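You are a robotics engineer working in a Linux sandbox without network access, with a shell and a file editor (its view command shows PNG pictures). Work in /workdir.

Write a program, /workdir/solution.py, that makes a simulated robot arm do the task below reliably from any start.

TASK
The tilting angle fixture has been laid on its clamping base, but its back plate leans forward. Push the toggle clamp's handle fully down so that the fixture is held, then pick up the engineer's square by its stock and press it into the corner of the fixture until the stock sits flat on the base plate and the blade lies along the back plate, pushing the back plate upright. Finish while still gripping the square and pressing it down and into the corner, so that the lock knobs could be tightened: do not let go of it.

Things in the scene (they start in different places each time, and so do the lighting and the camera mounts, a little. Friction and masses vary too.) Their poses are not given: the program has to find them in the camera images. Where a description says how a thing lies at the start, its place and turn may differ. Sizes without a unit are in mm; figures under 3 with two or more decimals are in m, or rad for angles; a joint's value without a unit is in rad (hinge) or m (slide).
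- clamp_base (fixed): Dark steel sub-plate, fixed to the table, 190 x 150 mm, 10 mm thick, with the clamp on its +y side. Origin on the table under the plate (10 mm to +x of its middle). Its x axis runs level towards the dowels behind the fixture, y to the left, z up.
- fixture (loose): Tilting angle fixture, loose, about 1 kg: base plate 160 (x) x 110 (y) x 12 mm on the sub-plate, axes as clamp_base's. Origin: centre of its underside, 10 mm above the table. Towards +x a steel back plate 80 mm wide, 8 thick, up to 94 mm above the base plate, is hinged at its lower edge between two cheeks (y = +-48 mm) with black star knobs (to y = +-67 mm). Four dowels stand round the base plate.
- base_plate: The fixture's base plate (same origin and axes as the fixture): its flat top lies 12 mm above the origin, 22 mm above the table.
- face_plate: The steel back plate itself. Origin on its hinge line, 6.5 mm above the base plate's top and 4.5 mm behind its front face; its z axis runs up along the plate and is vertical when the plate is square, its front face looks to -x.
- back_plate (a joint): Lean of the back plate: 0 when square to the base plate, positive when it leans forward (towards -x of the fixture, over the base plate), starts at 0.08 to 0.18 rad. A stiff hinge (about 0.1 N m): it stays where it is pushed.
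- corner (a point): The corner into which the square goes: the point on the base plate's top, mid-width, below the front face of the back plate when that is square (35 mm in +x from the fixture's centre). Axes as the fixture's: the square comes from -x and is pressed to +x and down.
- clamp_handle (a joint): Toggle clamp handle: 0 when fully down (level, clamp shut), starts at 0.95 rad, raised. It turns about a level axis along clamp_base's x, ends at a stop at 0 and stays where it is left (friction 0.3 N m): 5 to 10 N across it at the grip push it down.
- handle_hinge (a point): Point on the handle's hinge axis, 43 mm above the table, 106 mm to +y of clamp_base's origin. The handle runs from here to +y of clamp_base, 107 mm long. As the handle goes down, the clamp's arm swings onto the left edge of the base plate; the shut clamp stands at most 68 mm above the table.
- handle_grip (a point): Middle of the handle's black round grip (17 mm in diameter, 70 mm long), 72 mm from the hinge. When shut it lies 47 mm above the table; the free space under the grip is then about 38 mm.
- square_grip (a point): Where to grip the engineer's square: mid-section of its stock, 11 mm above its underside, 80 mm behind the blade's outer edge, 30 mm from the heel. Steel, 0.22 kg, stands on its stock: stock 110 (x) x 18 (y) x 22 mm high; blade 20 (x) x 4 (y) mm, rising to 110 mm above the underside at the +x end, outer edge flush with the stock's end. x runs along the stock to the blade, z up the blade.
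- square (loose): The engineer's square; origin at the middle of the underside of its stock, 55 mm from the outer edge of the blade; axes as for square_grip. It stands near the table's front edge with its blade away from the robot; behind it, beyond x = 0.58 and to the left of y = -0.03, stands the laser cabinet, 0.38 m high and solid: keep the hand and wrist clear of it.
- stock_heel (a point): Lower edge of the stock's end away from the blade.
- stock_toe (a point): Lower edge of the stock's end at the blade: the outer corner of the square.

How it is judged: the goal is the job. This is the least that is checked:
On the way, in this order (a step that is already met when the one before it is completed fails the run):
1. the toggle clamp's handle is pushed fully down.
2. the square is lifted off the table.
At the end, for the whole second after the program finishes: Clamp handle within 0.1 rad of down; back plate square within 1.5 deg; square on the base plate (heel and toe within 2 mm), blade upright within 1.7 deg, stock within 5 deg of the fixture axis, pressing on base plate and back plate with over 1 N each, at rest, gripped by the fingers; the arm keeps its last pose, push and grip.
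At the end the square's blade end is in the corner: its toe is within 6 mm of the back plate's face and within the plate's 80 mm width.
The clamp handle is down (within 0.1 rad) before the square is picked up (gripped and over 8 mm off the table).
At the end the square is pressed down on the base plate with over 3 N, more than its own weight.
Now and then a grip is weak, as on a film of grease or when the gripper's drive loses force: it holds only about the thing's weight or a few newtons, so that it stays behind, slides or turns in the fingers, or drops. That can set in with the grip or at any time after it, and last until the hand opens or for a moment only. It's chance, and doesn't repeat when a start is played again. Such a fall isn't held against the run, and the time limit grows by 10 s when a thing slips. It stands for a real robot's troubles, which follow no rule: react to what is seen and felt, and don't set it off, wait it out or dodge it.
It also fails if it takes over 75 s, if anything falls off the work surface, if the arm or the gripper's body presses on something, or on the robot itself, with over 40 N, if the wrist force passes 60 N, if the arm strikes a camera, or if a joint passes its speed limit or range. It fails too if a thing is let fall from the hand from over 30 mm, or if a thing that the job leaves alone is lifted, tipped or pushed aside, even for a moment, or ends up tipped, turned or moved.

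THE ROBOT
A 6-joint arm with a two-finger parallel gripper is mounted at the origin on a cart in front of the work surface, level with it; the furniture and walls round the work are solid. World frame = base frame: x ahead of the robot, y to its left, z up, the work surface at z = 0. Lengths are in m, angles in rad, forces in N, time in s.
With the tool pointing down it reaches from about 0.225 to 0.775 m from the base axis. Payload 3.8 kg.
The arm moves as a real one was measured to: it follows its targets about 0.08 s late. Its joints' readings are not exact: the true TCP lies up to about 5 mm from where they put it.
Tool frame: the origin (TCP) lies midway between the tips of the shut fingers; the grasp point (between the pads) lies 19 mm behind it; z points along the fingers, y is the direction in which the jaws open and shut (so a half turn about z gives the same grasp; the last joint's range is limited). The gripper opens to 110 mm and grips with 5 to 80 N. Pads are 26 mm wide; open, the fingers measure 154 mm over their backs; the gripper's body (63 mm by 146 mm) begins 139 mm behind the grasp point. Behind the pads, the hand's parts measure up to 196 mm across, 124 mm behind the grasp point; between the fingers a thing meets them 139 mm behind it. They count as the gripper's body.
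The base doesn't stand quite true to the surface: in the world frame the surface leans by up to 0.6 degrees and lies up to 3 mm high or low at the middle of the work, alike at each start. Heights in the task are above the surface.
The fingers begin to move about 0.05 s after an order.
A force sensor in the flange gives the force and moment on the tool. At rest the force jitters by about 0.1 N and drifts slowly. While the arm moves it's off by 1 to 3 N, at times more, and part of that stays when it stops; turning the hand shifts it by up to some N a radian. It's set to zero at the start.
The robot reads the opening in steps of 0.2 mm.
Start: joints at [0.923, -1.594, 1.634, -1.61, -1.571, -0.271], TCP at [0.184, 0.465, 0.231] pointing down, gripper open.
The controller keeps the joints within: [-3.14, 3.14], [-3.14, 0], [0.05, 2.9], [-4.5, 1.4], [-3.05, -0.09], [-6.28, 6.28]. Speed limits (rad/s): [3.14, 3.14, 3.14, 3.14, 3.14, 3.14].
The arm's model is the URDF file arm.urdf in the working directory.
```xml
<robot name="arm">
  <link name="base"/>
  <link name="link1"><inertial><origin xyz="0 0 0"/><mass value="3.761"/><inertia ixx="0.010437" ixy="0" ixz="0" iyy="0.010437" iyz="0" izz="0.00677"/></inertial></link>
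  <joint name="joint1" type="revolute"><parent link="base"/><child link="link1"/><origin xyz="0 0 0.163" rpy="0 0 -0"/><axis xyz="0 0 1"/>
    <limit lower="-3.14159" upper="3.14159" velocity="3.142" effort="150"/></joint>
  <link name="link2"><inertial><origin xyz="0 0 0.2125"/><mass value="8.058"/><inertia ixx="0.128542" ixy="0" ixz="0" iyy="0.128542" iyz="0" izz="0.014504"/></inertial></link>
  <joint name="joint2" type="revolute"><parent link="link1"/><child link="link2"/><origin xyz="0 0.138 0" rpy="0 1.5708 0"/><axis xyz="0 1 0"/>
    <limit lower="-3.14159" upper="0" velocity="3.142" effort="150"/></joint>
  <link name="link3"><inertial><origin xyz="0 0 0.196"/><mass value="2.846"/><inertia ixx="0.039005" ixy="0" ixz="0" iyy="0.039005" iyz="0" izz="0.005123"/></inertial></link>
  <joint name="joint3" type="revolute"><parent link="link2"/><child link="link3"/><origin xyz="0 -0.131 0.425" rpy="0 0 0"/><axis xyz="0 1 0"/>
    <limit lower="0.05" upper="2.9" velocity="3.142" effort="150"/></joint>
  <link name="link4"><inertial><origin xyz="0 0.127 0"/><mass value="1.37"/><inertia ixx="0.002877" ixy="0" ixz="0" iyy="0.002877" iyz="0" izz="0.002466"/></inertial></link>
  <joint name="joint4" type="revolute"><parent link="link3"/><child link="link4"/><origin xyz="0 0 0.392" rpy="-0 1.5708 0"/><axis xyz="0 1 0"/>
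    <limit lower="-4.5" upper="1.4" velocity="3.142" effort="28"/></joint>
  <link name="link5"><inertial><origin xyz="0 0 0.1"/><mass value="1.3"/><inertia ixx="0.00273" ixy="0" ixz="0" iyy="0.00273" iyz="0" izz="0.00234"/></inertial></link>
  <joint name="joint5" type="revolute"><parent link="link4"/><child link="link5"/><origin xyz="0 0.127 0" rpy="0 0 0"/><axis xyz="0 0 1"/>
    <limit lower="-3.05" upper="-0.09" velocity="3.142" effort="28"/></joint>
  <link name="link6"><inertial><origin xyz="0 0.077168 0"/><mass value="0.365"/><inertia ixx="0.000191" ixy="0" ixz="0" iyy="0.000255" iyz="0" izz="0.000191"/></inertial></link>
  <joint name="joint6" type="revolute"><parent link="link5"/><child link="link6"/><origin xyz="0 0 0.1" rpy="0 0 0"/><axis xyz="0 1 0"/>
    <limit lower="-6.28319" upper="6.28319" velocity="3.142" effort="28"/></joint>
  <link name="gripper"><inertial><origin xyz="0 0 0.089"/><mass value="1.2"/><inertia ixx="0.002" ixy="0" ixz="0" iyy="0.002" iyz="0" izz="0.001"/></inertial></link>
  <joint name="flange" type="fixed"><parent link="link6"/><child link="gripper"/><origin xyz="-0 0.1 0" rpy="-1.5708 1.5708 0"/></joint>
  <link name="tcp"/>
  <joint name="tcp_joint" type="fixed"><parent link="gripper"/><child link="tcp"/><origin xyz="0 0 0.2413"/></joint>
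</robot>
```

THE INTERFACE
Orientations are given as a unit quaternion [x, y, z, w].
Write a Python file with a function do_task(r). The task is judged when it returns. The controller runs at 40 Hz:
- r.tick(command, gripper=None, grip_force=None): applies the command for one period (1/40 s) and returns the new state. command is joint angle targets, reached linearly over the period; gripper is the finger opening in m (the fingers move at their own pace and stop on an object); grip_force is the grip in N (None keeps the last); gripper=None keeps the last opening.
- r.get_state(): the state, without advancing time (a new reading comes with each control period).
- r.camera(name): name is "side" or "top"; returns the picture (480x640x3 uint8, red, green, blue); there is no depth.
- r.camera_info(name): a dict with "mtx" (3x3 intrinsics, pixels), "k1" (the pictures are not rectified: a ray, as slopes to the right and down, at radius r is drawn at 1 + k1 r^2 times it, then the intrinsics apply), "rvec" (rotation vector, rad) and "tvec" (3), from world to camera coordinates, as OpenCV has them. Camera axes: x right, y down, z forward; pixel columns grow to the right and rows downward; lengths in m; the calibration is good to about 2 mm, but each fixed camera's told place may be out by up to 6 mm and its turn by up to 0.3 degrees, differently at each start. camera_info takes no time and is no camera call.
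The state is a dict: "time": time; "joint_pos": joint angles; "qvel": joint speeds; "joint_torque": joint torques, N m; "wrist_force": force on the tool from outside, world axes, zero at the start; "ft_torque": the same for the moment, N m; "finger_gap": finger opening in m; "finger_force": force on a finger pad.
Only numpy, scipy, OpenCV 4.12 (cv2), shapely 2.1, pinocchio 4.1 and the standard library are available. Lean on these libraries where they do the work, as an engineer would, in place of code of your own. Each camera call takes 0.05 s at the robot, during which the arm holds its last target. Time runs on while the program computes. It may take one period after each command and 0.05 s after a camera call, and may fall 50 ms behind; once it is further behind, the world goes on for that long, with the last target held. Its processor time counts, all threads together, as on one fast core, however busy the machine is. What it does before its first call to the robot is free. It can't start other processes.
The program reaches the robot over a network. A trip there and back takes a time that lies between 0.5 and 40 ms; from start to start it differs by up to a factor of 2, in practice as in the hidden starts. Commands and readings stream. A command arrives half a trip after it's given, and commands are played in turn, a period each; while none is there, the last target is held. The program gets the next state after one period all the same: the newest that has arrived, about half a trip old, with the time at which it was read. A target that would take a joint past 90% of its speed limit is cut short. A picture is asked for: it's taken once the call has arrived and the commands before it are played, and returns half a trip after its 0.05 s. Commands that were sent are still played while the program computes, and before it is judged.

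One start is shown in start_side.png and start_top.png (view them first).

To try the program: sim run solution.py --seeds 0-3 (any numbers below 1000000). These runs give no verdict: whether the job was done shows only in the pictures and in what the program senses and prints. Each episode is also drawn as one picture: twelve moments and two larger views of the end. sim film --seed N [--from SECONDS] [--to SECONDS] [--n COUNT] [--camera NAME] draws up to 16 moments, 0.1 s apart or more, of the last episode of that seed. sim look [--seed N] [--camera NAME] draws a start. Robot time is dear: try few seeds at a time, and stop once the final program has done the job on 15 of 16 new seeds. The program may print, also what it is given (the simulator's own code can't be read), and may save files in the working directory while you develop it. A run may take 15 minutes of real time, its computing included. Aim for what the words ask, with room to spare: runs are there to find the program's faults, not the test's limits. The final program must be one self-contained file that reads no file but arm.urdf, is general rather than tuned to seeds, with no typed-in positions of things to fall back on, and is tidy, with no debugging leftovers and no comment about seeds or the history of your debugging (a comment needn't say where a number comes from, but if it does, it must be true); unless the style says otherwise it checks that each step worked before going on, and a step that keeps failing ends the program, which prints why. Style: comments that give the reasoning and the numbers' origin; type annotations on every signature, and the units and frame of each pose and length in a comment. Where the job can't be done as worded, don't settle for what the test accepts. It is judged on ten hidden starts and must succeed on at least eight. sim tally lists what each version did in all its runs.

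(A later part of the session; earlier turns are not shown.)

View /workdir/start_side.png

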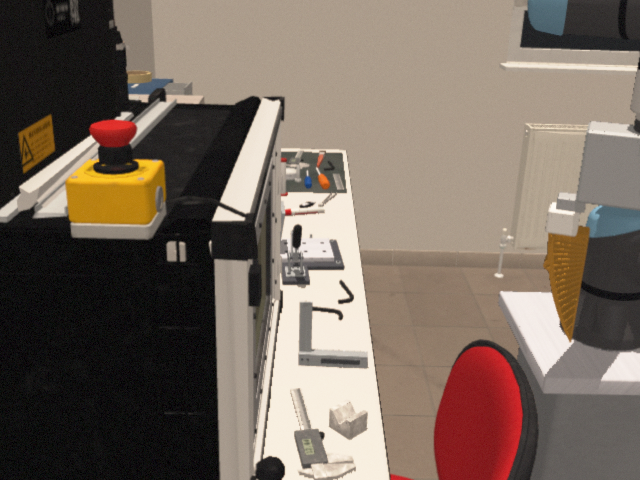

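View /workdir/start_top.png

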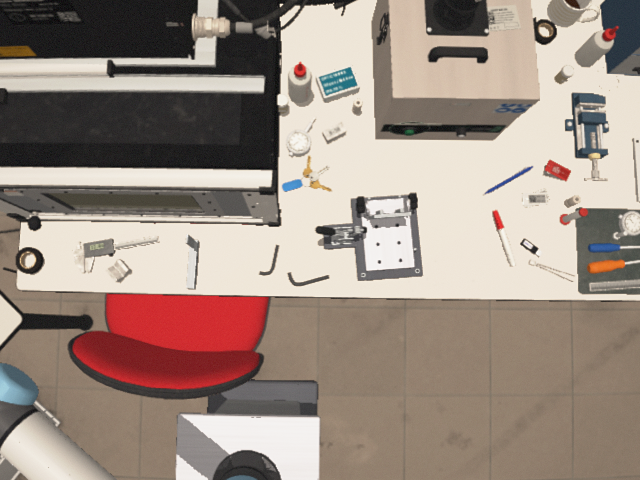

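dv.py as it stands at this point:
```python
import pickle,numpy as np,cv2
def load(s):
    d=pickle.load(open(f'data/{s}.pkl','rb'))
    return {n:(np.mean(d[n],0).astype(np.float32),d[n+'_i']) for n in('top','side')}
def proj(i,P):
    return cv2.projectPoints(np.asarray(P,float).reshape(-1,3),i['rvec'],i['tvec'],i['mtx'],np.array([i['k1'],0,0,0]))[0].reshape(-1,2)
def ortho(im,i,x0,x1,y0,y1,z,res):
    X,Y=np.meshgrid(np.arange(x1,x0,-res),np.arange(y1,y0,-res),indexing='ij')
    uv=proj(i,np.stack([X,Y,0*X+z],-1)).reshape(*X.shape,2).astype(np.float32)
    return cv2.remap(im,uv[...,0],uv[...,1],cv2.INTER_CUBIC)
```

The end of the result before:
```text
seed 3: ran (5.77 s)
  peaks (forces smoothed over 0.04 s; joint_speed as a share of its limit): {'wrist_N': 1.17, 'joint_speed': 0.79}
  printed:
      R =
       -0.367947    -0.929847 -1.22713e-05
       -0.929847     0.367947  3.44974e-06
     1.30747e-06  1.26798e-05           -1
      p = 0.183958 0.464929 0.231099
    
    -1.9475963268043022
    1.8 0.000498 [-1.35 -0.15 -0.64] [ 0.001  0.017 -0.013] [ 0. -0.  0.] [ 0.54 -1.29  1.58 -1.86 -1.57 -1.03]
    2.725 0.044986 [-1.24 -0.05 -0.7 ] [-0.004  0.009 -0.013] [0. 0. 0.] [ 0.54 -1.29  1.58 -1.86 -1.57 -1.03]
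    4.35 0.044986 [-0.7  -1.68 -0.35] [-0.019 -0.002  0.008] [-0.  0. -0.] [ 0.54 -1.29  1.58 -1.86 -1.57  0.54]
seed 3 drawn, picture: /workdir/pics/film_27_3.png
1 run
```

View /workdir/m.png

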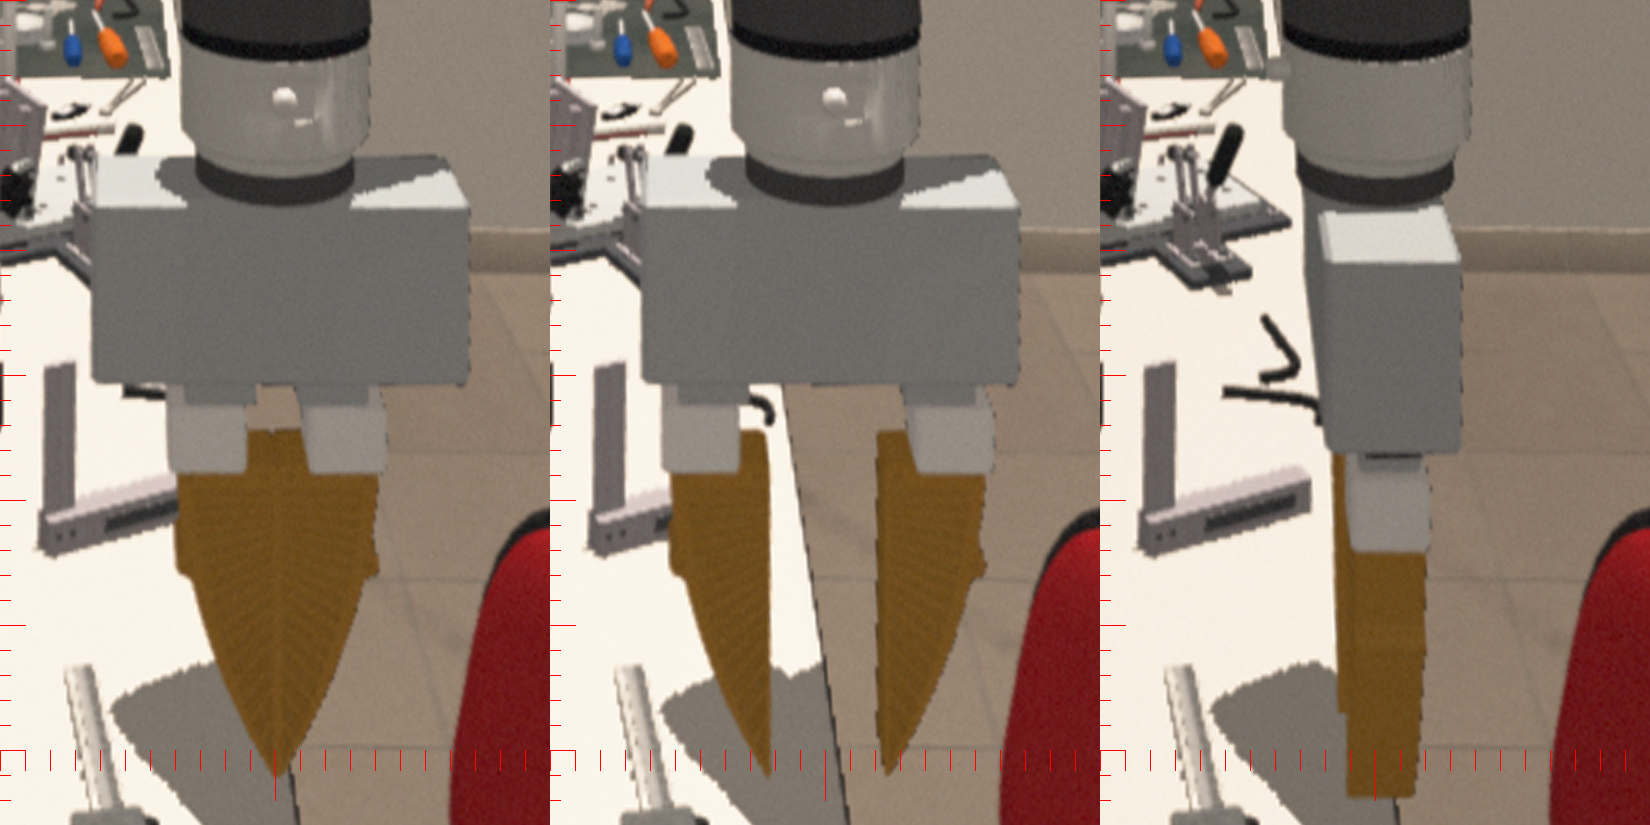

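```bash
cd /workdir; cat > part_vis.py <<'E'
from __future__ import annotations

from collections.abc import Callable, Sequence
from dataclasses import dataclass
from typing import Any

import cv2
import numpy as np
import pinocchio as pin
from scipy.interpolate import PchipInterpolator
from scipy.ndimage import uniform_filter1d
from scipy.spatial.transform import Rotation, Slerp

Array = np.ndarray
UP = np.array([0.0, 0.0, 1.0])

PLATE_TOP = 0.022
STOCK_HALF, STOCK_WIDTH, STOCK_TOP = 0.055, 0.018, 0.022

class StepFailed(Exception):
    """A step did not do what it should; the message says why."""

def place(poses: Array, points: Array) -> Array:
    poses = np.atleast_2d(poses)
    cos, sin = np.cos(poses[:, 2:]), np.sin(poses[:, 2:])
    x, y, z = np.atleast_2d(points).T
    return np.stack([poses[:, :1] + cos * x - sin * y, poses[:, 1:2] + sin * x + cos * y, z + 0 * cos], -1)

def grid(*axes: Array) -> Array:
    return np.stack(np.meshgrid(*axes, indexing="ij"), -1).reshape(-1, len(axes))

class View:
    def __init__(self, picture: Array, info: dict[str, Any]) -> None:
        self.picture = picture.astype(np.float32)
        self.log = np.log(cv2.GaussianBlur(self.picture, (0, 0), 0.5) + 20.0)
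        self.rot = cv2.Rodrigues(np.asarray(info["rvec"], float))[0]
        self.shift = np.asarray(info["tvec"], float).ravel()
        self.mtx, self.k1 = np.asarray(info["mtx"]), info["k1"]
        self.eye = -self.rot.T @ self.shift

    def project(self, points: Array) -> Array:
        cam = points @ self.rot.T + self.shift
        slope = cam[..., :2] / cam[..., 2:]
        slope = slope * (1 + self.k1 * (slope * slope).sum(-1, keepdims=True))
        return (slope * np.diag(self.mtx)[:2] + self.mtx[:2, 2]).astype(np.float32)

    def sample(self, pixels: Array) -> Array:
        rows = pixels.reshape(len(pixels), -1, 2)
        values = cv2.remap(self.log, rows, None, cv2.INTER_LINEAR, borderMode=cv2.BORDER_REPLICATE)
        return values.reshape(*pixels.shape[:-1], 3)

    def steps(self, pairs: Array, poses: Array) -> Array:
        grey = self.sample(self.project(place(poses, pairs.reshape(-1, 3)))).mean(-1)
        light, dark = np.split(grey, 2, axis=1)
        return light - dark

def border(start, end, z, count=20):
    line = np.linspace((*start, z), (*end, z), count)
    left = np.cross(UP, line[-1] - line[0])
    left *= 0.002 / np.linalg.norm(left)
    return np.stack([line + left, line - left])

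def hole(x, y):
    angle = np.arange(8) * np.pi / 4
    ring = np.c_[np.cos(angle), np.sin(angle), 0 * angle]
    return np.stack([0.007 * ring, 0.001 * ring]) + (x, y, PLATE_TOP)

SUB_PLATE_MARKS = np.concatenate([
    border((-0.105, -0.07), (-0.105, 0.07), 0.005), border((-0.1, 0.075), (-0.035, 0.075), 0.01),
    border((0.03, -0.075), (-0.1, -0.075), 0.01), border((0.085, 0.045), (0.085, -0.045), 0.01),
    border((0.035, 0.075), (0.08, 0.075), 0.01, 10), border((-0.027, 0.08), (-0.027, 0.14), 0.005, 10),
    border((0.027, 0.14), (0.027, 0.08), 0.01, 10)], axis=1)
BASE_PLATE_MARKS = np.concatenate([
    border((-0.08, 0.05), (-0.08, -0.05), PLATE_TOP), border((-0.02, 0.055), (-0.075, 0.055), PLATE_TOP),
    border((-0.075, -0.055), (0.01, -0.055), PLATE_TOP),
    *(hole(x, y) for x in (-0.062, -0.022, 0.018) for y in (-0.024, 0.024))], axis=1)

def climb(score, pose, step):
    offsets = grid(*[np.arange(-2, 3)] * 3) * step
    for _ in range(5):
        poses = pose + offsets
        scores = score(poses)
        pose, offsets = poses[scores.argmax()], offsets * 0.55
    return float(scores.max()), pose

def find_fixture(top):
    cell, half = 0.003, 55
    xs, ys = np.arange(0.25, 0.90, cell), np.arange(-0.70, 0.20, cell)
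    table = grid(xs, ys, [0.015]).reshape(len(xs), len(ys), 3)
    plan = np.exp(top.sample(top.project(table)).mean(-1))
    span = np.arange(-half, half + 1) * cell
    best, guess = -1.0, np.zeros(3)
    for yaw in np.radians(np.arange(-60, 61, 3)):
        u, v, _ = place(np.array([0, 0, -yaw]), grid(span, span, [0.0])).T.reshape(3, len(span), len(span))
        def box(x0, x1, y0, y1):
            return (u > x0) & (u < x1) & (v > y0) & (v < y1)
        dark = (box(-0.105, 0.085, -0.075, 0.075) | box(-0.027, 0.027, 0, 0.145)) & ~box(-0.08, 0.08, -0.055, 0.055)
        used = (box(-0.12, 0.1, -0.09, 0.09) | box(-0.04, 0.04, 0, 0.16)) & ~box(0.015, 0.08, -0.055, 0.055)
        match = cv2.matchTemplate(plan, np.float32(~dark), cv2.TM_CCOEFF_NORMED, mask=np.float32(used))
        _, score, _, (col, row) = cv2.minMaxLoc(np.nan_to_num(match, posinf=0.0))
        if score > best:
            best, guess = score, np.array([xs[row + half], ys[col + half], yaw])
    if best < 0.5:
        raise StepFailed(f"the fixture is not to be seen (best match {best:.2f})")
    step = (0.002, 0.002, 0.02)
    _, clamp = climb(lambda poses: top.steps(SUB_PLATE_MARKS, poses).mean(1), guess, step)
    _, fixture = climb(lambda poses: top.steps(BASE_PLATE_MARKS, poses).mean(1), guess, step)
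    return clamp, fixture

def box_edges(low, high):
    bounds, edges = np.array([low, high]), []
    for along in range(3):
        i, j = (along + 1) % 3, (along + 2) % 3
        for side_i, side_j in grid([0, 1], [0, 1]):
            ends = bounds.copy()
            ends[:, i], ends[:, j] = bounds[side_i, i], bounds[side_j, j]
            edges.append([*ends, np.eye(3)[i] * (2 * side_i - 1), np.eye(3)[j] * (2 * side_j - 1)])
    return np.array(edges)

def square_edges():
    stock = box_edges((-0.055, -0.009, 0.0), (0.055, 0.009, 0.022))
    blade = box_edges((0.035, -0.002, 0.022), (0.055, 0.002, 0.110))
    edges = np.concatenate([stock, blade[blade[:, 1, 2] > STOCK_TOP]])
    return edges[np.linalg.norm(edges[:, 1] - edges[:, 0], axis=1) > 0.01]
SQUARE_EDGES = square_edges()

def label_marks():
    x = np.linspace(-0.039, 0.015, 5)
    light = [*grid(x, [0.009], [0.0035, 0.0185]), (-0.049, 0.009, 0.011), (0.025, 0.009, 0.011)]
    dark = [*grid(x, [0.009], [0.0105, 0.0115]), (-0.039, 0.009, 0.011), (0.015, 0.009, 0.011)]
    return np.array([light, dark])
LABEL_MARKS = label_marks()

def outline_score(view, poses, edges=SQUARE_EDGES, samples=8, reach=0.9):
    start, end = place(poses, edges[:, 0]), place(poses, edges[:, 1])
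    facing = [(place(poses * (0, 0, 1), edges[:, k]) * (view.eye - start)).sum(-1) > 0 for k in (2, 3)]
    start, end = view.project(start), view.project(end)
    along = end - start
    length = np.linalg.norm(along, axis=-1) + 1e-6
    across = (along[..., ::-1] * np.float32([-reach, reach]) / length[..., None])[:, :, None]
    pixels = start[:, :, None] + along[:, :, None] * ((np.arange(samples, dtype=np.float32) + 0.5) / samples)[:, None]
    step = np.tanh((view.sample(pixels + across) - view.sample(pixels - across)) / 0.15)
    contrast = np.linalg.norm(step.mean(2), axis=-1) / np.sqrt(3)
    weight = (facing[0] | facing[1]) * length
    return (contrast * weight).sum(1) / weight.sum(1)

def profile_score(side, poses, samples=8, reach=0.9):
    label = np.tanh(side.steps(LABEL_MARKS, poses) / 0.15).mean(1)
    return outline_score(side, poses, SQUARE_EDGES, samples, reach) + 0.5 * label

def find_square(top, side, debug=None):
    poses = grid(np.arange(0.43, 0.57, 0.003), np.arange(-0.25, 0.32, 0.005), np.radians(np.arange(-54, 55, 6)))
    scores = np.concatenate([profile_score(side, part, 4, 1.5) for part in np.array_split(poses, 30)])
    nearby = grid(np.arange(-0.021, 0.022, 0.003), np.arange(-0.04, 0.041, 0.002), np.arange(-2, 3) * 0.04)
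    fits = []
    for _ in range(4):
        guess = poses[scores.argmax()]
        scores[(np.abs(poses - guess) < (0.012, 0.03, 0.3)).all(1)] = 0.0
        side_fit, by_side = climb(lambda p: profile_score(side, p), guess, (0.0015, 0.003, 0.04))
        guess = by_side + nearby[outline_score(top, by_side + nearby, samples=4).argmax()]
        top_fit, by_top = climb(lambda p: outline_score(top, p), guess, (0.0015, 0.001, 0.02))
        fits.append((side_fit + top_fit, by_top, by_side))
    fit, by_top, by_side = max(fits, key=lambda f: f[0])
    if debug is not None: debug.extend(sorted(fits,key=lambda f:-f[0]))
    return by_top, by_side
E
cat > t1.py <<'E'
from dv import *; from part_vis import *; import time
ims=[]
for s in range(24):
    D=load(s);v=View(*D['top']);sd=View(*D['side']); t=time.time(); d=[]
    pb,pa=find_square(v,sd,d)
    print(s,pb.round(3),((pa-pb)*1000).round(0),[(round(r[0],2),int(1000*np.linalg.norm((r[1]-pb)[:2]))) for r in d],round(time.time()-t,2))
    X,Y=np.meshgrid(np.arange(.085,-.07,-.0004),np.arange(.04,-.04,-.0004),indexing='ij')
    px=v.project(place(pb,np.stack([X,Y,0*X+.022],-1).reshape(-1,3))).reshape(*X.shape,2)
    o=cv2.remap(v.picture,px,None,cv2.INTER_CUBIC).clip(0,255).astype(np.uint8); cv2.rectangle(o,(78,75),(122,350),(255,0,0),1);cv2.putText(o,str(s),(5,20),0,.6,(0,0,255),2); ims.append(o)
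cv2.imwrite('m.png',np.vstack([np.hstack(ims[i:i+8]) for i in range(0,24,8)])[...,::-1])
E
python t1.py
```

View /workdir/m.png

```text
0 [0.472 0.108 0.199] [ -3.  18. -26.] [(1.97, 0), (1.74, 345), (1.44, 349), (1.16, 325)] 1.2
1 [ 0.468  0.076 -0.303] [  3.  -8. -33.] [(2.03, 0), (2.03, 0), (1.48, 343), (1.28, 313)] 1.13
2 [ 0.492 -0.05   0.006] [  3.  11. -29.] [(1.63, 0), (1.52, 185), (1.3, 183), (1.17, 154)] 1.12
3 [0.494 0.06  0.469] [ 1.  2. -7.] [(2.04, 0), (1.91, 0), (1.62, 2), (1.24, 70)] 1.13
4 [0.488 0.045 0.646] [  9.  10. -13.] [(1.95, 0), (1.61, 1), (1.51, 1), (1.19, 78)] 1.13
5 [0.488 0.027 0.246] [  4.   1. -15.] [(2.01, 0), (1.94, 0), (1.8, 0), (1.63, 4)] 1.18
6 [ 0.495  0.032 -0.091] [  3.   8. -20.] [(2.0, 0), (1.83, 8), (1.81, 0), (1.6, 8)] 1.23
7 [0.49  0.083 0.464] [  1.   5. -11.] [(2.04, 0), (1.95, 0), (1.69, 4), (1.45, 296)] 1.16
8 [ 0.491 -0.001 -0.312] [ -0. -12.  31.] [(1.8, 0), (1.68, 0), (1.57, 0), (1.24, 164)] 1.2
9 [ 0.526 -0.1   -0.259] [ 4. 23. 27.] [(1.83, 0), (1.55, 0), (1.44, 13), (1.32, 16)] 1.16
10 [ 0.494 -0.045 -0.146] [ 1. 12.  0.] [(1.54, 0), (1.41, 5), (1.3, 0), (1.25, 0)] 1.16
11 [ 0.468  0.032 -0.686] [ 19.  -8. -14.] [(1.61, 0), (1.11, 47), (1.07, 13), (1.02, 78)] 1.14
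12 [0.489 0.012 0.225] [  5.  -6. -56.] [(1.81, 0), (1.8, 4), (1.33, 244), (1.11, 11)] 1.15
13 [ 0.495 -0.075  0.111] [-8. -7. 85.] [(1.66, 0), (1.59, 0), (1.45, 21), (1.27, 44)] 1.17
14 [ 0.487  0.083 -0.443] [ 6. -2. 50.] [(2.11, 0), (1.97, 0), (1.74, 0), (1.26, 7)] 1.12
15 [ 0.485  0.058 -0.059] [-0.  2.  4.] [(1.88, 0), (1.82, 13), (1.58, 283), (1.47, 277)] 1.28
16 [0.493 0.075 0.69 ] [ 6.  4. -3.] [(2.03, 0), (1.64, 285), (1.64, 0), (1.21, 319)] 1.22
17 [0.493 0.117 0.687] [  5. -13.  -8.] [(2.02, 0), (1.84, 0), (1.64, 0), (1.18, 184)] 1.14
18 [0.493 0.159 0.193] [  1.   4. -17.] [(2.15, 0), (1.9, 4), (1.6, 435), (1.56, 424)] 1.15
19 [ 0.477 -0.052 -0.073] [ 15.  -3. -67.] [(1.64, 0), (1.39, 0), (1.35, 17), (1.13, 42)] 1.15
20 [ 0.488  0.017 -0.481] [  3. -20. -54.] [(1.75, 0), (1.54, 0), (1.47, 0), (1.18, 108)] 1.14
21 [0.491 0.143 0.16 ] [ -9.   1. -12.] [(2.2, 0), (2.12, 0), (1.68, 380), (1.59, 385)] 1.16
22 [ 0.47   0.06  -0.202] [0. 1. 6.] [(2.03, 0), (2.01, 0), (1.45, 9), (1.34, 318)] 1.22
23 [ 0.493 -0.012 -0.087] [-1.  6.  6.] [(1.7, 0), (1.53, 0), (1.15, 109), (1.05, 43)] 1.17
```

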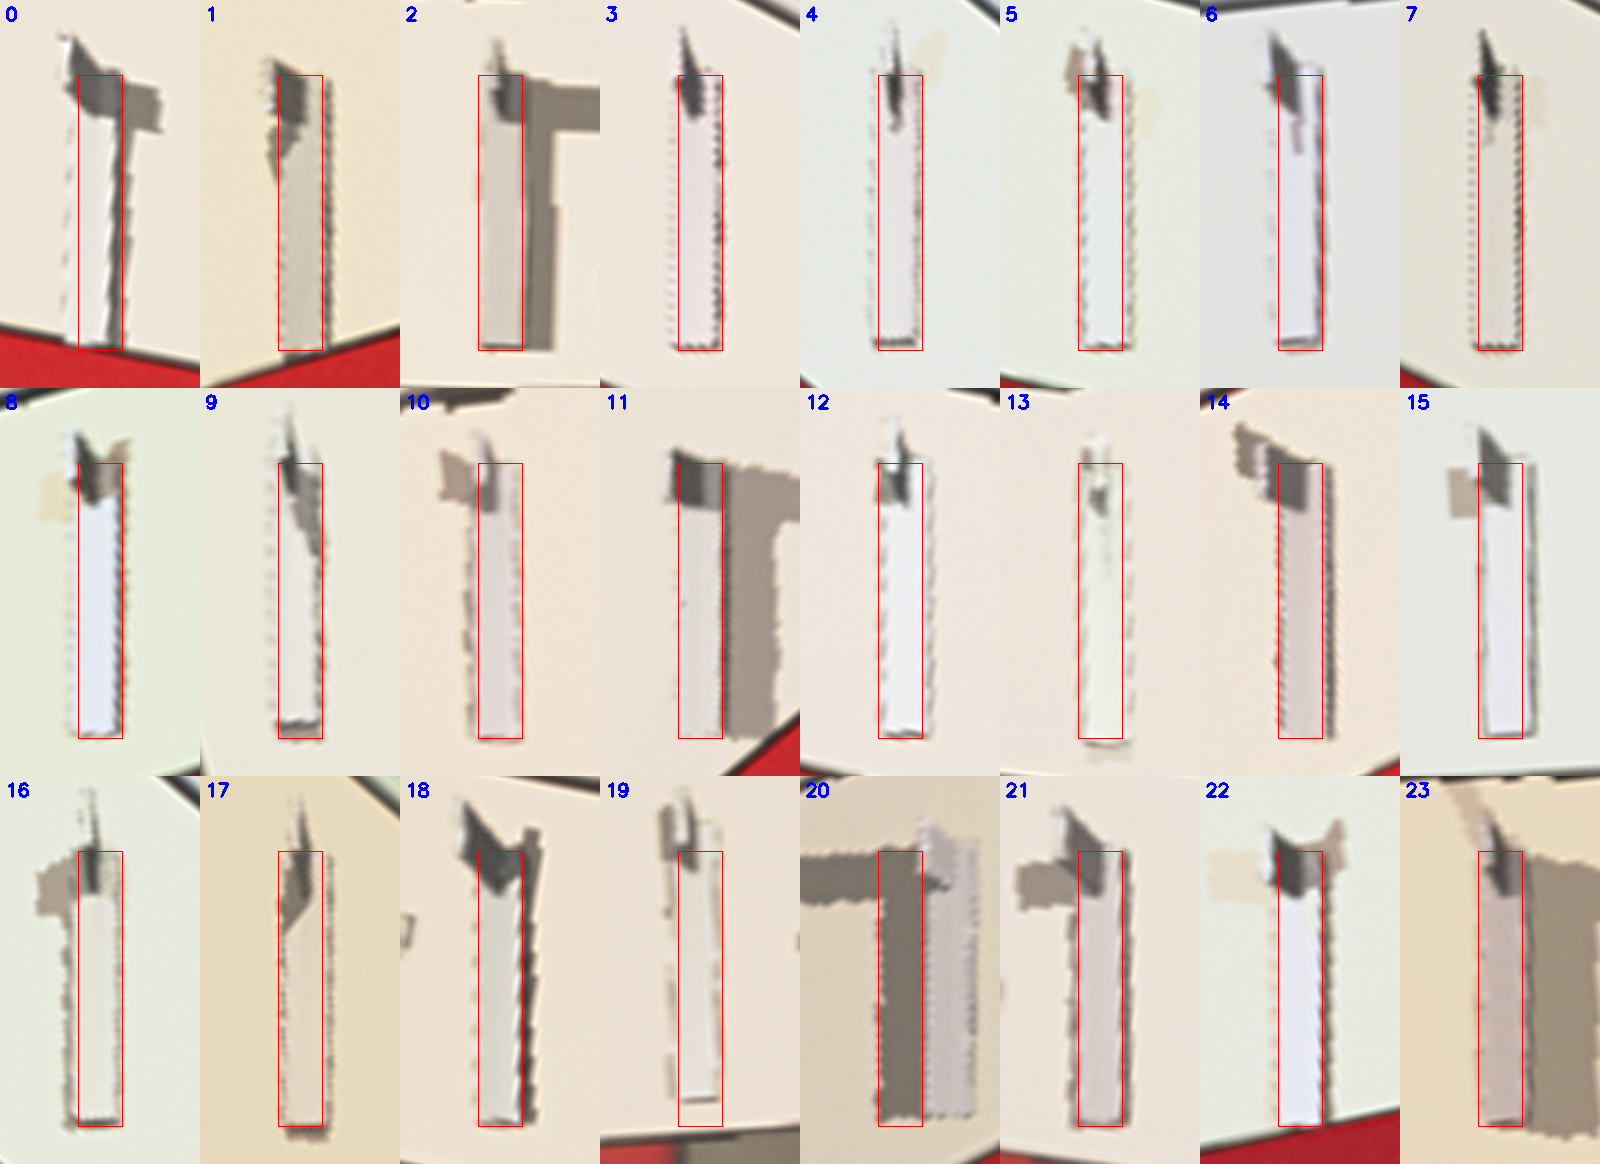

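```bash
cd /workdir; python - <<'E'
s=open('part_vis.py').read()
s=s.replace("weight = (facing[0] | facing[1]) * length","weight = (facing[0] | facing[1]) * np.sqrt(length)")
s=s.replace("def find_square(",'''TOP_FACE_MARKS = np.array([grid(np.linspace(-0.045, 0.015, 6), ys, [STOCK_TOP]) for ys in ([-0.004, 0.004], [-0.018, 0.018])])
def plan_score(top, poses, by_side, samples=8):
    darkness = np.minimum(top.steps(TOP_FACE_MARKS, poses) + 0.2, 0.0).mean(1)
    apart = (((poses - by_side) / (0.007, 0.012, 0.06)) ** 2).sum(1)
    return outline_score(top, poses, samples=samples) + 2.0 * darkness - 0.015 * apart

def find_square(''')
s=s.replace("outline_score(top, by_side + nearby, samples=4)","plan_score(top, by_side + nearby, by_side, 4)").replace("lambda p: outline_score(top, p)","lambda p: plan_score(top, p, by_side)")
s=s.replace("step = np.tanh((view.sample(pixels + across) - view.sample(pixels - across)) / 0.15)","step = view.sample(pixels + across) - view.sample(pixels - across)\n    step /= np.abs(step) + 0.12")
s=s.replace("label = np.tanh(side.steps(LABEL_MARKS, poses) / 0.15).mean(1)","step = side.steps(LABEL_MARKS, poses)\n    label = (step / (np.abs(step) + 0.12)).mean(1)").replace("+ 0.5 * label","+ 0.7 * label")
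open('part_vis.py','w').write(s)
E
python t1.py
```

View /workdir/m.png

```text
0 [0.472 0.11  0.163] [-2. 16. 17.] [(1.71, 0), (1.66, 0), (1.21, 315), (1.07, 328)] 1.23
1 [ 0.466  0.076 -0.307] [ 3. -8. -4.] [(1.71, 0), (1.69, 0), (1.3, 343), (1.07, 112)] 1.25
2 [ 0.492 -0.05   0.004] [ 4. 18. 10.] [(1.46, 0), (1.09, 157), (1.05, 126), (1.02, 110)] 1.23
3 [0.494 0.06  0.467] [  0.   1. -15.] [(1.77, 0), (1.22, 0), (1.15, 138), (1.0, 38)] 1.22
4 [0.489 0.047 0.641] [ 8.  8. -8.] [(1.64, 0), (1.22, 0), (1.2, 79), (1.07, 78)] 1.23
5 [0.488 0.027 0.243] [  4.   1. -10.] [(1.77, 0), (1.73, 0), (1.31, 302), (1.25, 18)] 1.21
6 [ 0.496  0.034 -0.103] [ 1.  6. -7.] [(1.76, 0), (1.53, 2), (1.5, 5), (1.09, 107)] 1.21
7 [0.49  0.083 0.467] [  1.   5. -14.] [(1.76, 0), (1.31, 17), (1.05, 278), (1.01, 279)] 1.21
8 [ 0.491 -0.001 -0.306] [  0. -12.  23.] [(1.53, 0), (1.51, 0), (1.11, 130), (0.91, 132)] 1.18
9 [ 0.528 -0.101 -0.252] [ 1. 23. 15.] [(1.5, 0), (1.14, 143), (1.13, 173), (1.1, 52)] 1.21
10 [ 0.492 -0.045 -0.156] [  3.  11. -29.] [(1.28, 0), (1.21, 0), (1.07, 21), (0.89, 19)] 1.2
11 [ 0.468  0.032 -0.696] [19. -6. -4.] [(1.36, 0), (0.92, 78), (0.89, 74), (0.76, 70)] 1.17
12 [0.49  0.008 0.223] [ 4. -1.  6.] [(1.65, 0), (1.64, 0), (1.23, 104), (1.07, 263)] 1.18
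13 [ 0.475 -0.083  0.173] [12. -0.  5.] [(1.56, 0), (1.44, 4), (1.19, 5), (1.11, 50)] 1.17
14 [ 0.487  0.082 -0.446] [ 6. -2. 55.] [(1.73, 0), (1.59, 0), (1.38, 0), (0.89, 60)] 1.19
15 [ 0.484  0.056 -0.055] [-0.  4. 52.] [(1.71, 0), (1.64, 0), (1.21, 265), (1.13, 265)] 1.21
16 [0.494 0.077 0.701] [ 5.  1. -3.] [(1.77, 0), (1.33, 2), (1.32, 290), (1.01, 266)] 1.16
17 [0.494 0.112 0.679] [ 4. -9.  9.] [(1.71, 0), (1.51, 0), (1.26, 4), (1.03, 180)] 1.13
18 [0.494 0.159 0.185] [ 1.  4. -9.] [(1.87, 0), (1.54, 4), (1.25, 196), (1.07, 384)] 1.16
19 [ 0.486 -0.048 -0.072] [  6.  -7. -65.] [(1.44, 0), (1.21, 9), (1.06, 82), (0.99, 12)] 1.15
20 [ 0.485 -0.002 -0.497] [  6.  -1. -35.] [(1.37, 0), (1.11, 89), (1.08, 4), (1.01, 91)] 1.25
21 [0.491 0.143 0.157] [-9.  0. -7.] [(1.85, 0), (1.78, 0), (1.22, 396), (1.2, 401)] 1.27
22 [ 0.47   0.06  -0.205] [1. 2. 6.] [(1.74, 0), (1.55, 0), (1.47, 3), (0.99, 322)] 1.29
23 [ 0.493 -0.012 -0.087] [0. 5. 8.] [(1.49, 0), (1.27, 18), (1.02, 87), (0.9, 33)] 1.24
```

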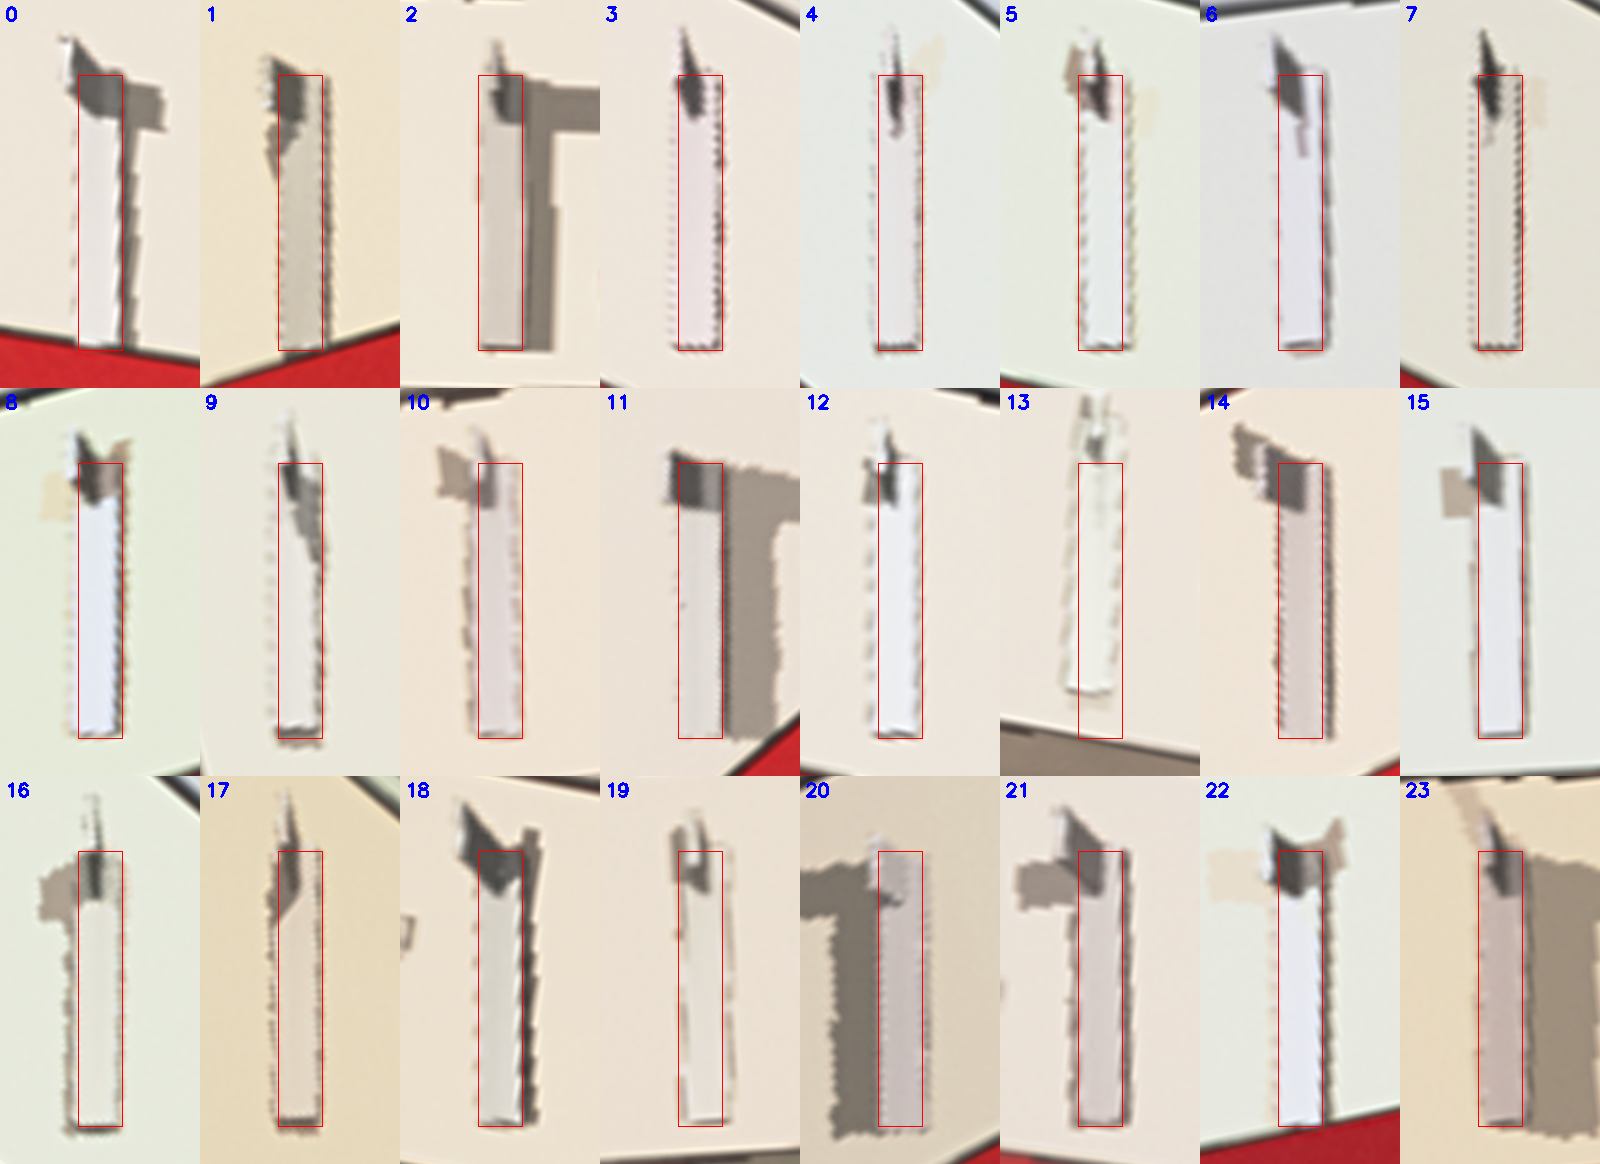

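```bash
cd /workdir; cat > part_mot.py <<'E'

def fingertip_offset(side, tcp, rot):
    """How far from its true place the side camera shows the shut fingertips."""
    zoom, half, slack = 4, 20, 12
    wedge = np.concatenate([grid([-0.013, 0.013], [-w, w], [-h]) for w, h in ((0.0005, 0.0), (0.012, 0.022), (0.03, 0.07))])
    tip = side.project(tcp)
    outline = (side.project(tcp + wedge @ rot.T) - tip + half + 0.5) * zoom - 0.5
    model = np.zeros((2 * half * zoom, 2 * half * zoom), np.float32)
    cv2.fillConvexPoly(model, cv2.convexHull(np.int32(outline.round())), 1.0)
    steps = (np.arange(2 * (half + slack) * zoom) + 0.5) / zoom - 0.5 - half - slack
    pixels = np.float32(np.stack(np.meshgrid(steps, steps), -1) + tip)
    red, green, blue = np.moveaxis(side.sample(pixels), -1, 0)
    orange = np.clip((np.minimum(red - blue - 0.2, 1.6 * (green - blue) - 0.2)) / 0.5, 0, 1)
    _, score, _, corner = cv2.minMaxLoc(cv2.matchTemplate(orange, model, cv2.TM_CCOEFF_NORMED))
    shift = np.array(corner) / zoom - slack
    DBG['tip'] = (side.picture, orange, model, corner, score)
    if score < 0.7:
        raise StepFailed(f"the fingertips are not to be seen (best match {score:.2f})")
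    depth = (side.rot @ tcp + side.shift)[2]
    return side.rot[:2].T @ shift * depth / side.mtx[0, 0]

DBG = {}
PERIOD = 1 / 40
TRAVEL_Z = 0.17

def hand(yaw, back=0.0, right=0.0):
    return (Rotation.from_euler("ZYX", [yaw, -back, right])).as_matrix() @ np.diag([-1.0, 1.0, -1.0])

class Arm:
    def __init__(self, robot):
        self.model = pin.buildModelFromUrdf("arm.urdf")
        self.data = self.model.createData()
        self.frame = self.model.getFrameId("tcp")
        self.robot = robot
        self.state = robot.get_state()
        self.joints = np.array(self.state["joint_pos"])
        self.target, self.rot = self.forward(self.joints)
        self.opening, self.grip_force = 0.0, 20.0
        self.zero = np.zeros(6)
        self.holding = False

    def forward(self, joints):
        pin.framesForwardKinematics(self.model, self.data, joints)
        pose = self.data.oMf[self.frame]
        return pose.translation.copy(), pose.rotation.copy()

    @property
    def tcp(self):
        return self.forward(np.array(self.state["joint_pos"]))[0]

    @property
    def wrench(self):
        return np.r_[self.state["wrist_force"], self.state["ft_torque"]] - self.zero

    def step(self, target=None, rot=None):
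        self.target = self.target if target is None else np.array(target)
        self.rot = self.rot if rot is None else rot
        for _ in range(3):
            now, now_rot = self.forward(self.joints)
            error = np.r_[self.target - now, pin.log3(self.rot @ now_rot.T)]
            jacobian = pin.computeFrameJacobian(self.model, self.data, self.joints, self.frame, pin.LOCAL_WORLD_ALIGNED)
            self.joints = self.joints + np.linalg.solve(jacobian, error)
        self.state = self.robot.tick(self.joints, self.opening, self.grip_force)
        if self.holding and self.state["finger_gap"] < 0.012:
            self.holding = False
            raise StepFailed("the square slipped out of the fingers")

    def rest(self, seconds):
        readings = []
        for _ in range(round(seconds / PERIOD)):
            self.step()
            readings.append(self.wrench)
        return np.mean(readings[-4:], axis=0)

    def tare(self):
        self.zero = self.zero + self.rest(0.3)

    def move(self, points, rot=None, speed=0.25, limit=25.0):
        points = np.vstack([self.target, points])
        knots = np.r_[0.0, np.cumsum(np.linalg.norm(np.diff(points, axis=0), axis=1) + 1e-6)]
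        path = PchipInterpolator(knots / knots[-1], points)
        ends = Rotation.from_matrix([self.rot, self.rot if rot is None else rot])
        turn = Slerp([0, 1], ends)
        seconds = max(knots[-1] / speed, np.sqrt(6 * knots[-1] / 1.2), (ends[0].inv() * ends[1]).magnitude() / 1.0, 0.2)
        for t in np.linspace(0, 1, int(seconds / PERIOD) + 2)[1:]:
            s = min(t ** 3 * (10 - 15 * t + 6 * t * t), 1.0)
            self.step(path(s), turn(s).as_matrix())
            if np.linalg.norm(self.wrench[:3]) > limit:
                self.step(self.tcp)
                raise StepFailed("the hand met something on its way")

    def touch(self, direction, distance, force, speed=0.008):
        for _ in range(int(distance / speed / PERIOD)):
            self.step(self.target + direction * speed * PERIOD)
            if -self.wrench[:3] @ direction > force:
                found = self.tcp
                self.step(found)
                return found
        raise StepFailed("the hand felt nothing where it should have touched")

    def jaws(self, opening, force=20.0):
        self.opening, self.grip_force = opening, force
        self.rest(0.15)
        for _ in range(80):
            gap = self.state["finger_gap"]
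            self.rest(0.075)
            if abs(self.state["finger_gap"] - gap) < 0.0003:
                break

    def look(self, name, frames=3):
        return View(np.mean([self.robot.camera(name) for _ in range(frames)], axis=0), self.robot.camera_info(name))

def at(pose, x, y, z):
    return place(pose, np.array([x, y, z]))[0, 0]

def above(point, z):
    return np.array([point[0], point[1], z])

def say(arm, *a):
    print(f"{arm.state['time']:.2f}", *a)

def feel_plate(arm, fixture):
    spot = at(fixture, -0.045, -0.012, PLATE_TOP + 0.010)
    arm.move([above(spot, TRAVEL_Z)], hand(fixture[2]), 0.35)
    arm.move([spot])
    arm.tare()
    z = arm.touch(-UP, 0.022, 4.0)[2]
    arm.move([above(spot, TRAVEL_Z)])
    return z

def shut_clamp(arm, clamp, table):
    def on_handle(angle):
        c, s = np.cos(angle), np.sin(angle)
        return at(clamp, 0.0, 0.106 + 0.075 * c - 0.0125 * s, table + 0.043 + 0.075 * s + 0.0125 * c)
    start = on_handle(0.95)
    arm.move([above(start, TRAVEL_Z)], hand(clamp[2], right=np.radians(15)))
    arm.move([start + 0.022 * UP])
    arm.tare()
    say(arm,'arc')
    arm.move([on_handle(a) for a in np.linspace(0.93, 0.06, 12)], speed=0.04, limit=30)
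    say(arm,'arc end')
    z = arm.touch(-UP, 0.015, 18.0, 0.005)[2]
    say(arm, 'handle', z - on_handle(0)[2])
    arm.move([above(arm.target, TRAVEL_Z)], limit=45)

LEAN = np.radians(10)
DIP = 0.013 * np.sin(LEAN)
GRIP_X = 0.004
TIP_CLEARANCE = 0.003

def grip_square(arm, table, by_top, by_side, side):
    yaw = by_top[2]
    rot = hand(yaw, LEAN)
    guess = np.r_[(by_side[0]), by_top[1], yaw]
    hover = at(guess, GRIP_X - 0.005, 0.0, table + 0.05)
    arm.move([above(hover, TRAVEL_Z)], rot)
    arm.move([hover])
    arm.rest(0.2)
    offset = fingertip_offset(arm.look("side"), arm.tcp, rot)
    seen = at(np.r_[by_side[:2], yaw], GRIP_X, 0.0, STOCK_TOP) - offset
    ray = seen - side.eye
    def on_ray(z):
        return seen + ray * (z - seen[2]) / ray[2]
    spot = on_ray(table + STOCK_TOP)
    say(arm,'offset', offset.round(4), 'ray', spot.round(4), 'top', at(by_top, GRIP_X, 0, 0).round(4), DBG['tip'][-1])
    spot[1] = (spot[1] + at(by_top, GRIP_X, 0, 0)[1]) / 2
    arm.opening = 0.015
    arm.move([spot + (0.009 + DIP) * UP])
    arm.tare()
    top = arm.touch(-UP, 0.02, 4.0)[2] - DIP
    spot = on_ray(top)
    say(arm,'stock top', round(top - table - STOCK_TOP,4), spot.round(4))
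    arm.move([arm.target + 0.004 * UP])
    arm.jaws(0.046)
    arm.move([spot + (0.003 + DIP) * UP])
    arm.move([spot + (DIP + 0.010 - STOCK_TOP) * UP], limit=10)
    arm.tare()
    say(arm,'closing')
    for g in np.arange(0.046,0.021,-0.0005):
        arm.opening=g; arm.step()
    arm.jaws(0.021)
    arm.move([spot + (DIP + TIP_CLEARANCE - STOCK_TOP) * UP], limit=10)
    arm.jaws(0.0, 70.0)
    say(arm,'gripped', arm.state['finger_gap'], arm.state['finger_force'], arm.rest(0.1).round(2))
    arm.holding = True

def carry(arm, fixture, plate):
    high = plate - PLATE_TOP + 0.085 + DIP + TIP_CLEARANCE
    arm.move([above(arm.target, high)])
    end = at(fixture, 0.035 - 0.030 - (STOCK_HALF - GRIP_X), -0.008, high)
    via = at(fixture, -0.055, 0.09, high)
    via[0] = min(via[0], 0.50)
    arm.move([via, end] if arm.target[1] > via[1] + 0.02 else [end], hand(fixture[2], LEAN))
    arm.move([above(end, plate + DIP + TIP_CLEARANCE + 0.005)])

def press(arm, fixture, plate):
    ahead = at(fixture * (0, 0, 1), 1.0, 0.0, 0.0)
    arm.tare()
    z = arm.touch(-UP, 0.01, 4.0, 0.005)[2]
    say(arm,'landed', z - (plate + DIP + TIP_CLEARANCE), arm.rest(0.3).round(2))
    start = arm.target
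    found = arm.touch(ahead, 0.05, 10.0, 0.008)
    say(arm,'corner', (found - start) @ ahead, arm.rest(0.3).round(2))
    for _ in range(100):
        f = -arm.wrench[:3]
        arm.step(arm.target + 5e-6*((12 - f @ ahead) * ahead - (12 + f[2]) * UP))
    say(arm,'end', arm.rest(0.5).round(2), arm.tcp[2] - (plate + DIP + TIP_CLEARANCE))

def do_task(r):
    arm = Arm(r)
    top, side = arm.look("top"), arm.look("side")
    clamp, fixture = find_fixture(top)
    by_top, by_side = find_square(top, side)
    say(arm, clamp.round(4), fixture.round(4), by_top.round(4), by_side.round(4))
    plate = feel_plate(arm, fixture)
    say(arm,'plate', plate)
    shut_clamp(arm, clamp, plate - PLATE_TOP)
    grip_square(arm, plate - PLATE_TOP, by_top, by_side, side)
    carry(arm, fixture, plate)
    press(arm, fixture, plate)
E
cat > wrap.py <<'E'

import pickle as _pk, time as _tm
_inner = do_task
class _Rec:
    def __init__(s, r): s.r=r; s.log=[]; s.pics=[]
    def tick(s, q, g=None, f=None):
        st=s.r.tick(q,g,f); s.log.append((np.array(q),g,f,st)); return st
    def camera(s,n):
        p=s.r.camera(n); s.pics.append((n,len(s.log),p)); return p
    def __getattr__(s,n): return getattr(s.r,n)
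def do_task(r):
    rec=_Rec(r)
    try: _inner(rec)
    finally:
        f="logs/l%d.pkl"%(_tm.time_ns()//1000); print(f)
        _pk.dump(dict(log=rec.log,pics=rec.pics,info={n:r.camera_info(n) for n in("top","side")},dbg=globals().get("DBG")),open(f,"wb"))
E
cat > run.sh <<'E'
#!/bin/bash
# usage: run.sh seeds files...
s=$1; shift; cat "$@" wrap.py > dev.py; sim run dev.py --seeds $s | tee last.log | cat; cat last.log >> all.log
python - <<'P'
import re,os
for s,f in re.findall(r'seed (\d+): .*?(logs/l\d+.pkl)',open('last.log').read(),re.S): os.rename(f,f'logs/{s}.pkl')
P
E
chmod +x run.sh; mkdir -p logs; python -c "import matplotlib" ; ./run.sh 0 part_vis.py part_mot.py
```

```text
seed 0: stopped at 14.54 s: the arm or the gripper's body pressed on something with over 40 N (gripper body/arm wrist3 on laser_cabinet_c14) (14.54 s, 1.69 s of it while the program computed)
  peaks (forces smoothed over 0.04 s; joint_speed as a share of its limit): {'wrist_N': 57.57, 'joint_speed': 0.59}
  printed:
    0.00 [ 0.5542 -0.3108 -0.2219] [ 0.5501 -0.3097 -0.2261] [0.4723 0.1104 0.1632] [0.4699 0.1267 0.1798]
    7.28 plate 0.02632726953448078
    8.90 arc
    11.12 arc end
    13.32 handle -0.004484392454007585
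    logs/l1799217562026294.pkl
seed 0 drawn, picture: /workdir/pics/film_28_0.png
1 run
Traceback (most recent call last):
  File "<string>", line 1, in <module>
    import matplotlib
ModuleNotFoundError: No module named 'matplotlib'
Traceback (most recent call last):
  File "<stdin>", line 2, in <module>
FileNotFoundError: [Errno 2] No such file or directory: 'logs/l1799217562026294.pkl' -> 'logs/0.pkl'
```

View /workdir/pics/film_28_0.png

```bash
cd /workdir; ls -la logs . | head -40
```

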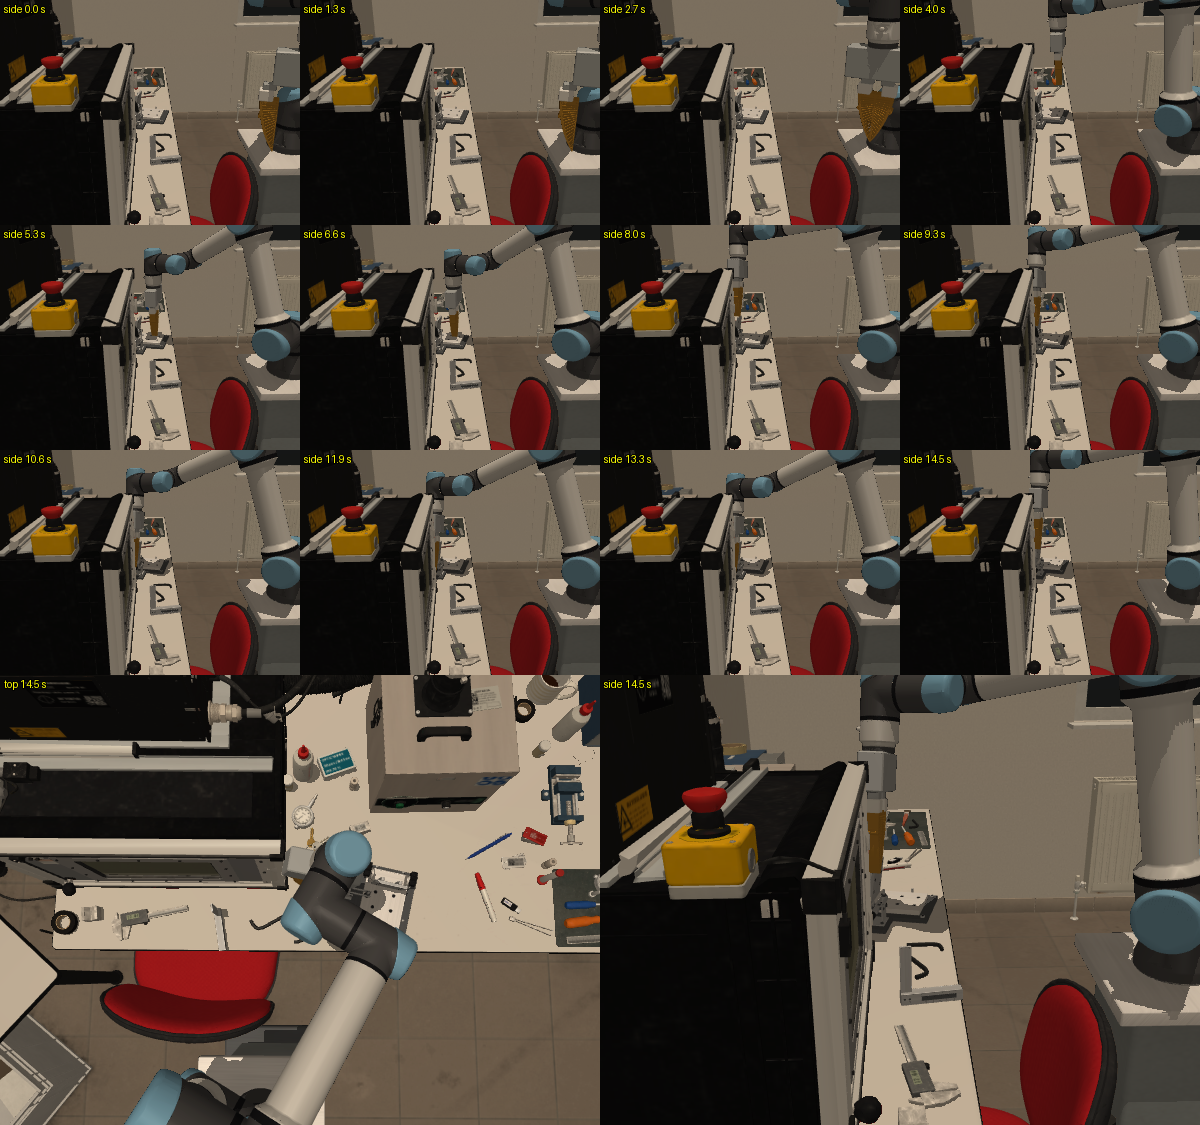

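```text
.:
total 10568
drwxr-xr-x  6 agent agent    4096 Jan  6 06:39 .
drwxr-xr-x 23 root  root     4096 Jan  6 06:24 ..
-rw-r--r--  1 agent agent     619 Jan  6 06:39 all.log
-rw-r--r--  1 agent agent    2853 Jan  1  1970 arm.urdf
drwxr-xr-x  2 agent agent    4096 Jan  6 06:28 data
-rw-r--r--  1 agent agent   18514 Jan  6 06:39 dev.py
-rw-r--r--  1 agent agent     579 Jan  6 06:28 dv.py
-rw-r--r--  1 agent agent 5530520 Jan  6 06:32 hand.pkl
-rw-r--r--  1 agent agent     619 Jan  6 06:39 last.log
drwxr-xr-x  2 agent agent    4096 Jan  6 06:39 logs
drwxr-xr-x  2 agent agent    4096 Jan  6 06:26 looks
-rw-r--r--  1 agent agent 1592740 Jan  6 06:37 m.png
-rw-r--r--  1 agent agent  225577 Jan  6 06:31 m2.png
-rw-r--r--  1 agent agent 2397680 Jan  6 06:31 m3.png
-rw-r--r--  1 agent agent    1364 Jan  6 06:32 mot.py
-rw-r--r--  1 agent agent    4269 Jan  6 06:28 p.log
-rw-r--r--  1 agent agent    9301 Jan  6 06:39 part_mot.py
-rw-r--r--  1 agent agent    8592 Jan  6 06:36 part_vis.py
drwxr-xr-x  2 agent agent    4096 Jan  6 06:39 pics
-rw-r--r--  1 agent agent     246 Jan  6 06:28 probe.py
-rwxr-xr-x  1 agent agent     301 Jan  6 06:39 run.sh
-rw-r--r--  1 agent agent  494450 Jan  1  1970 start_side.png
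-rw-r--r--  1 agent agent  441744 Jan  1  1970 start_top.png
-rw-r--r--  1 agent agent     783 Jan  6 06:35 t1.py
-rw-r--r--  1 agent agent     769 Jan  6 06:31 t2.py
-rw-r--r--  1 agent agent    4808 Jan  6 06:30 vis.py
-rw-r--r--  1 agent agent     621 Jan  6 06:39 wrap.py

logs:
total 8
drwxr-xr-x 2 agent agent 4096 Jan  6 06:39 .
drwxr-xr-x 6 agent agent 4096 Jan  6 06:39 ..
```

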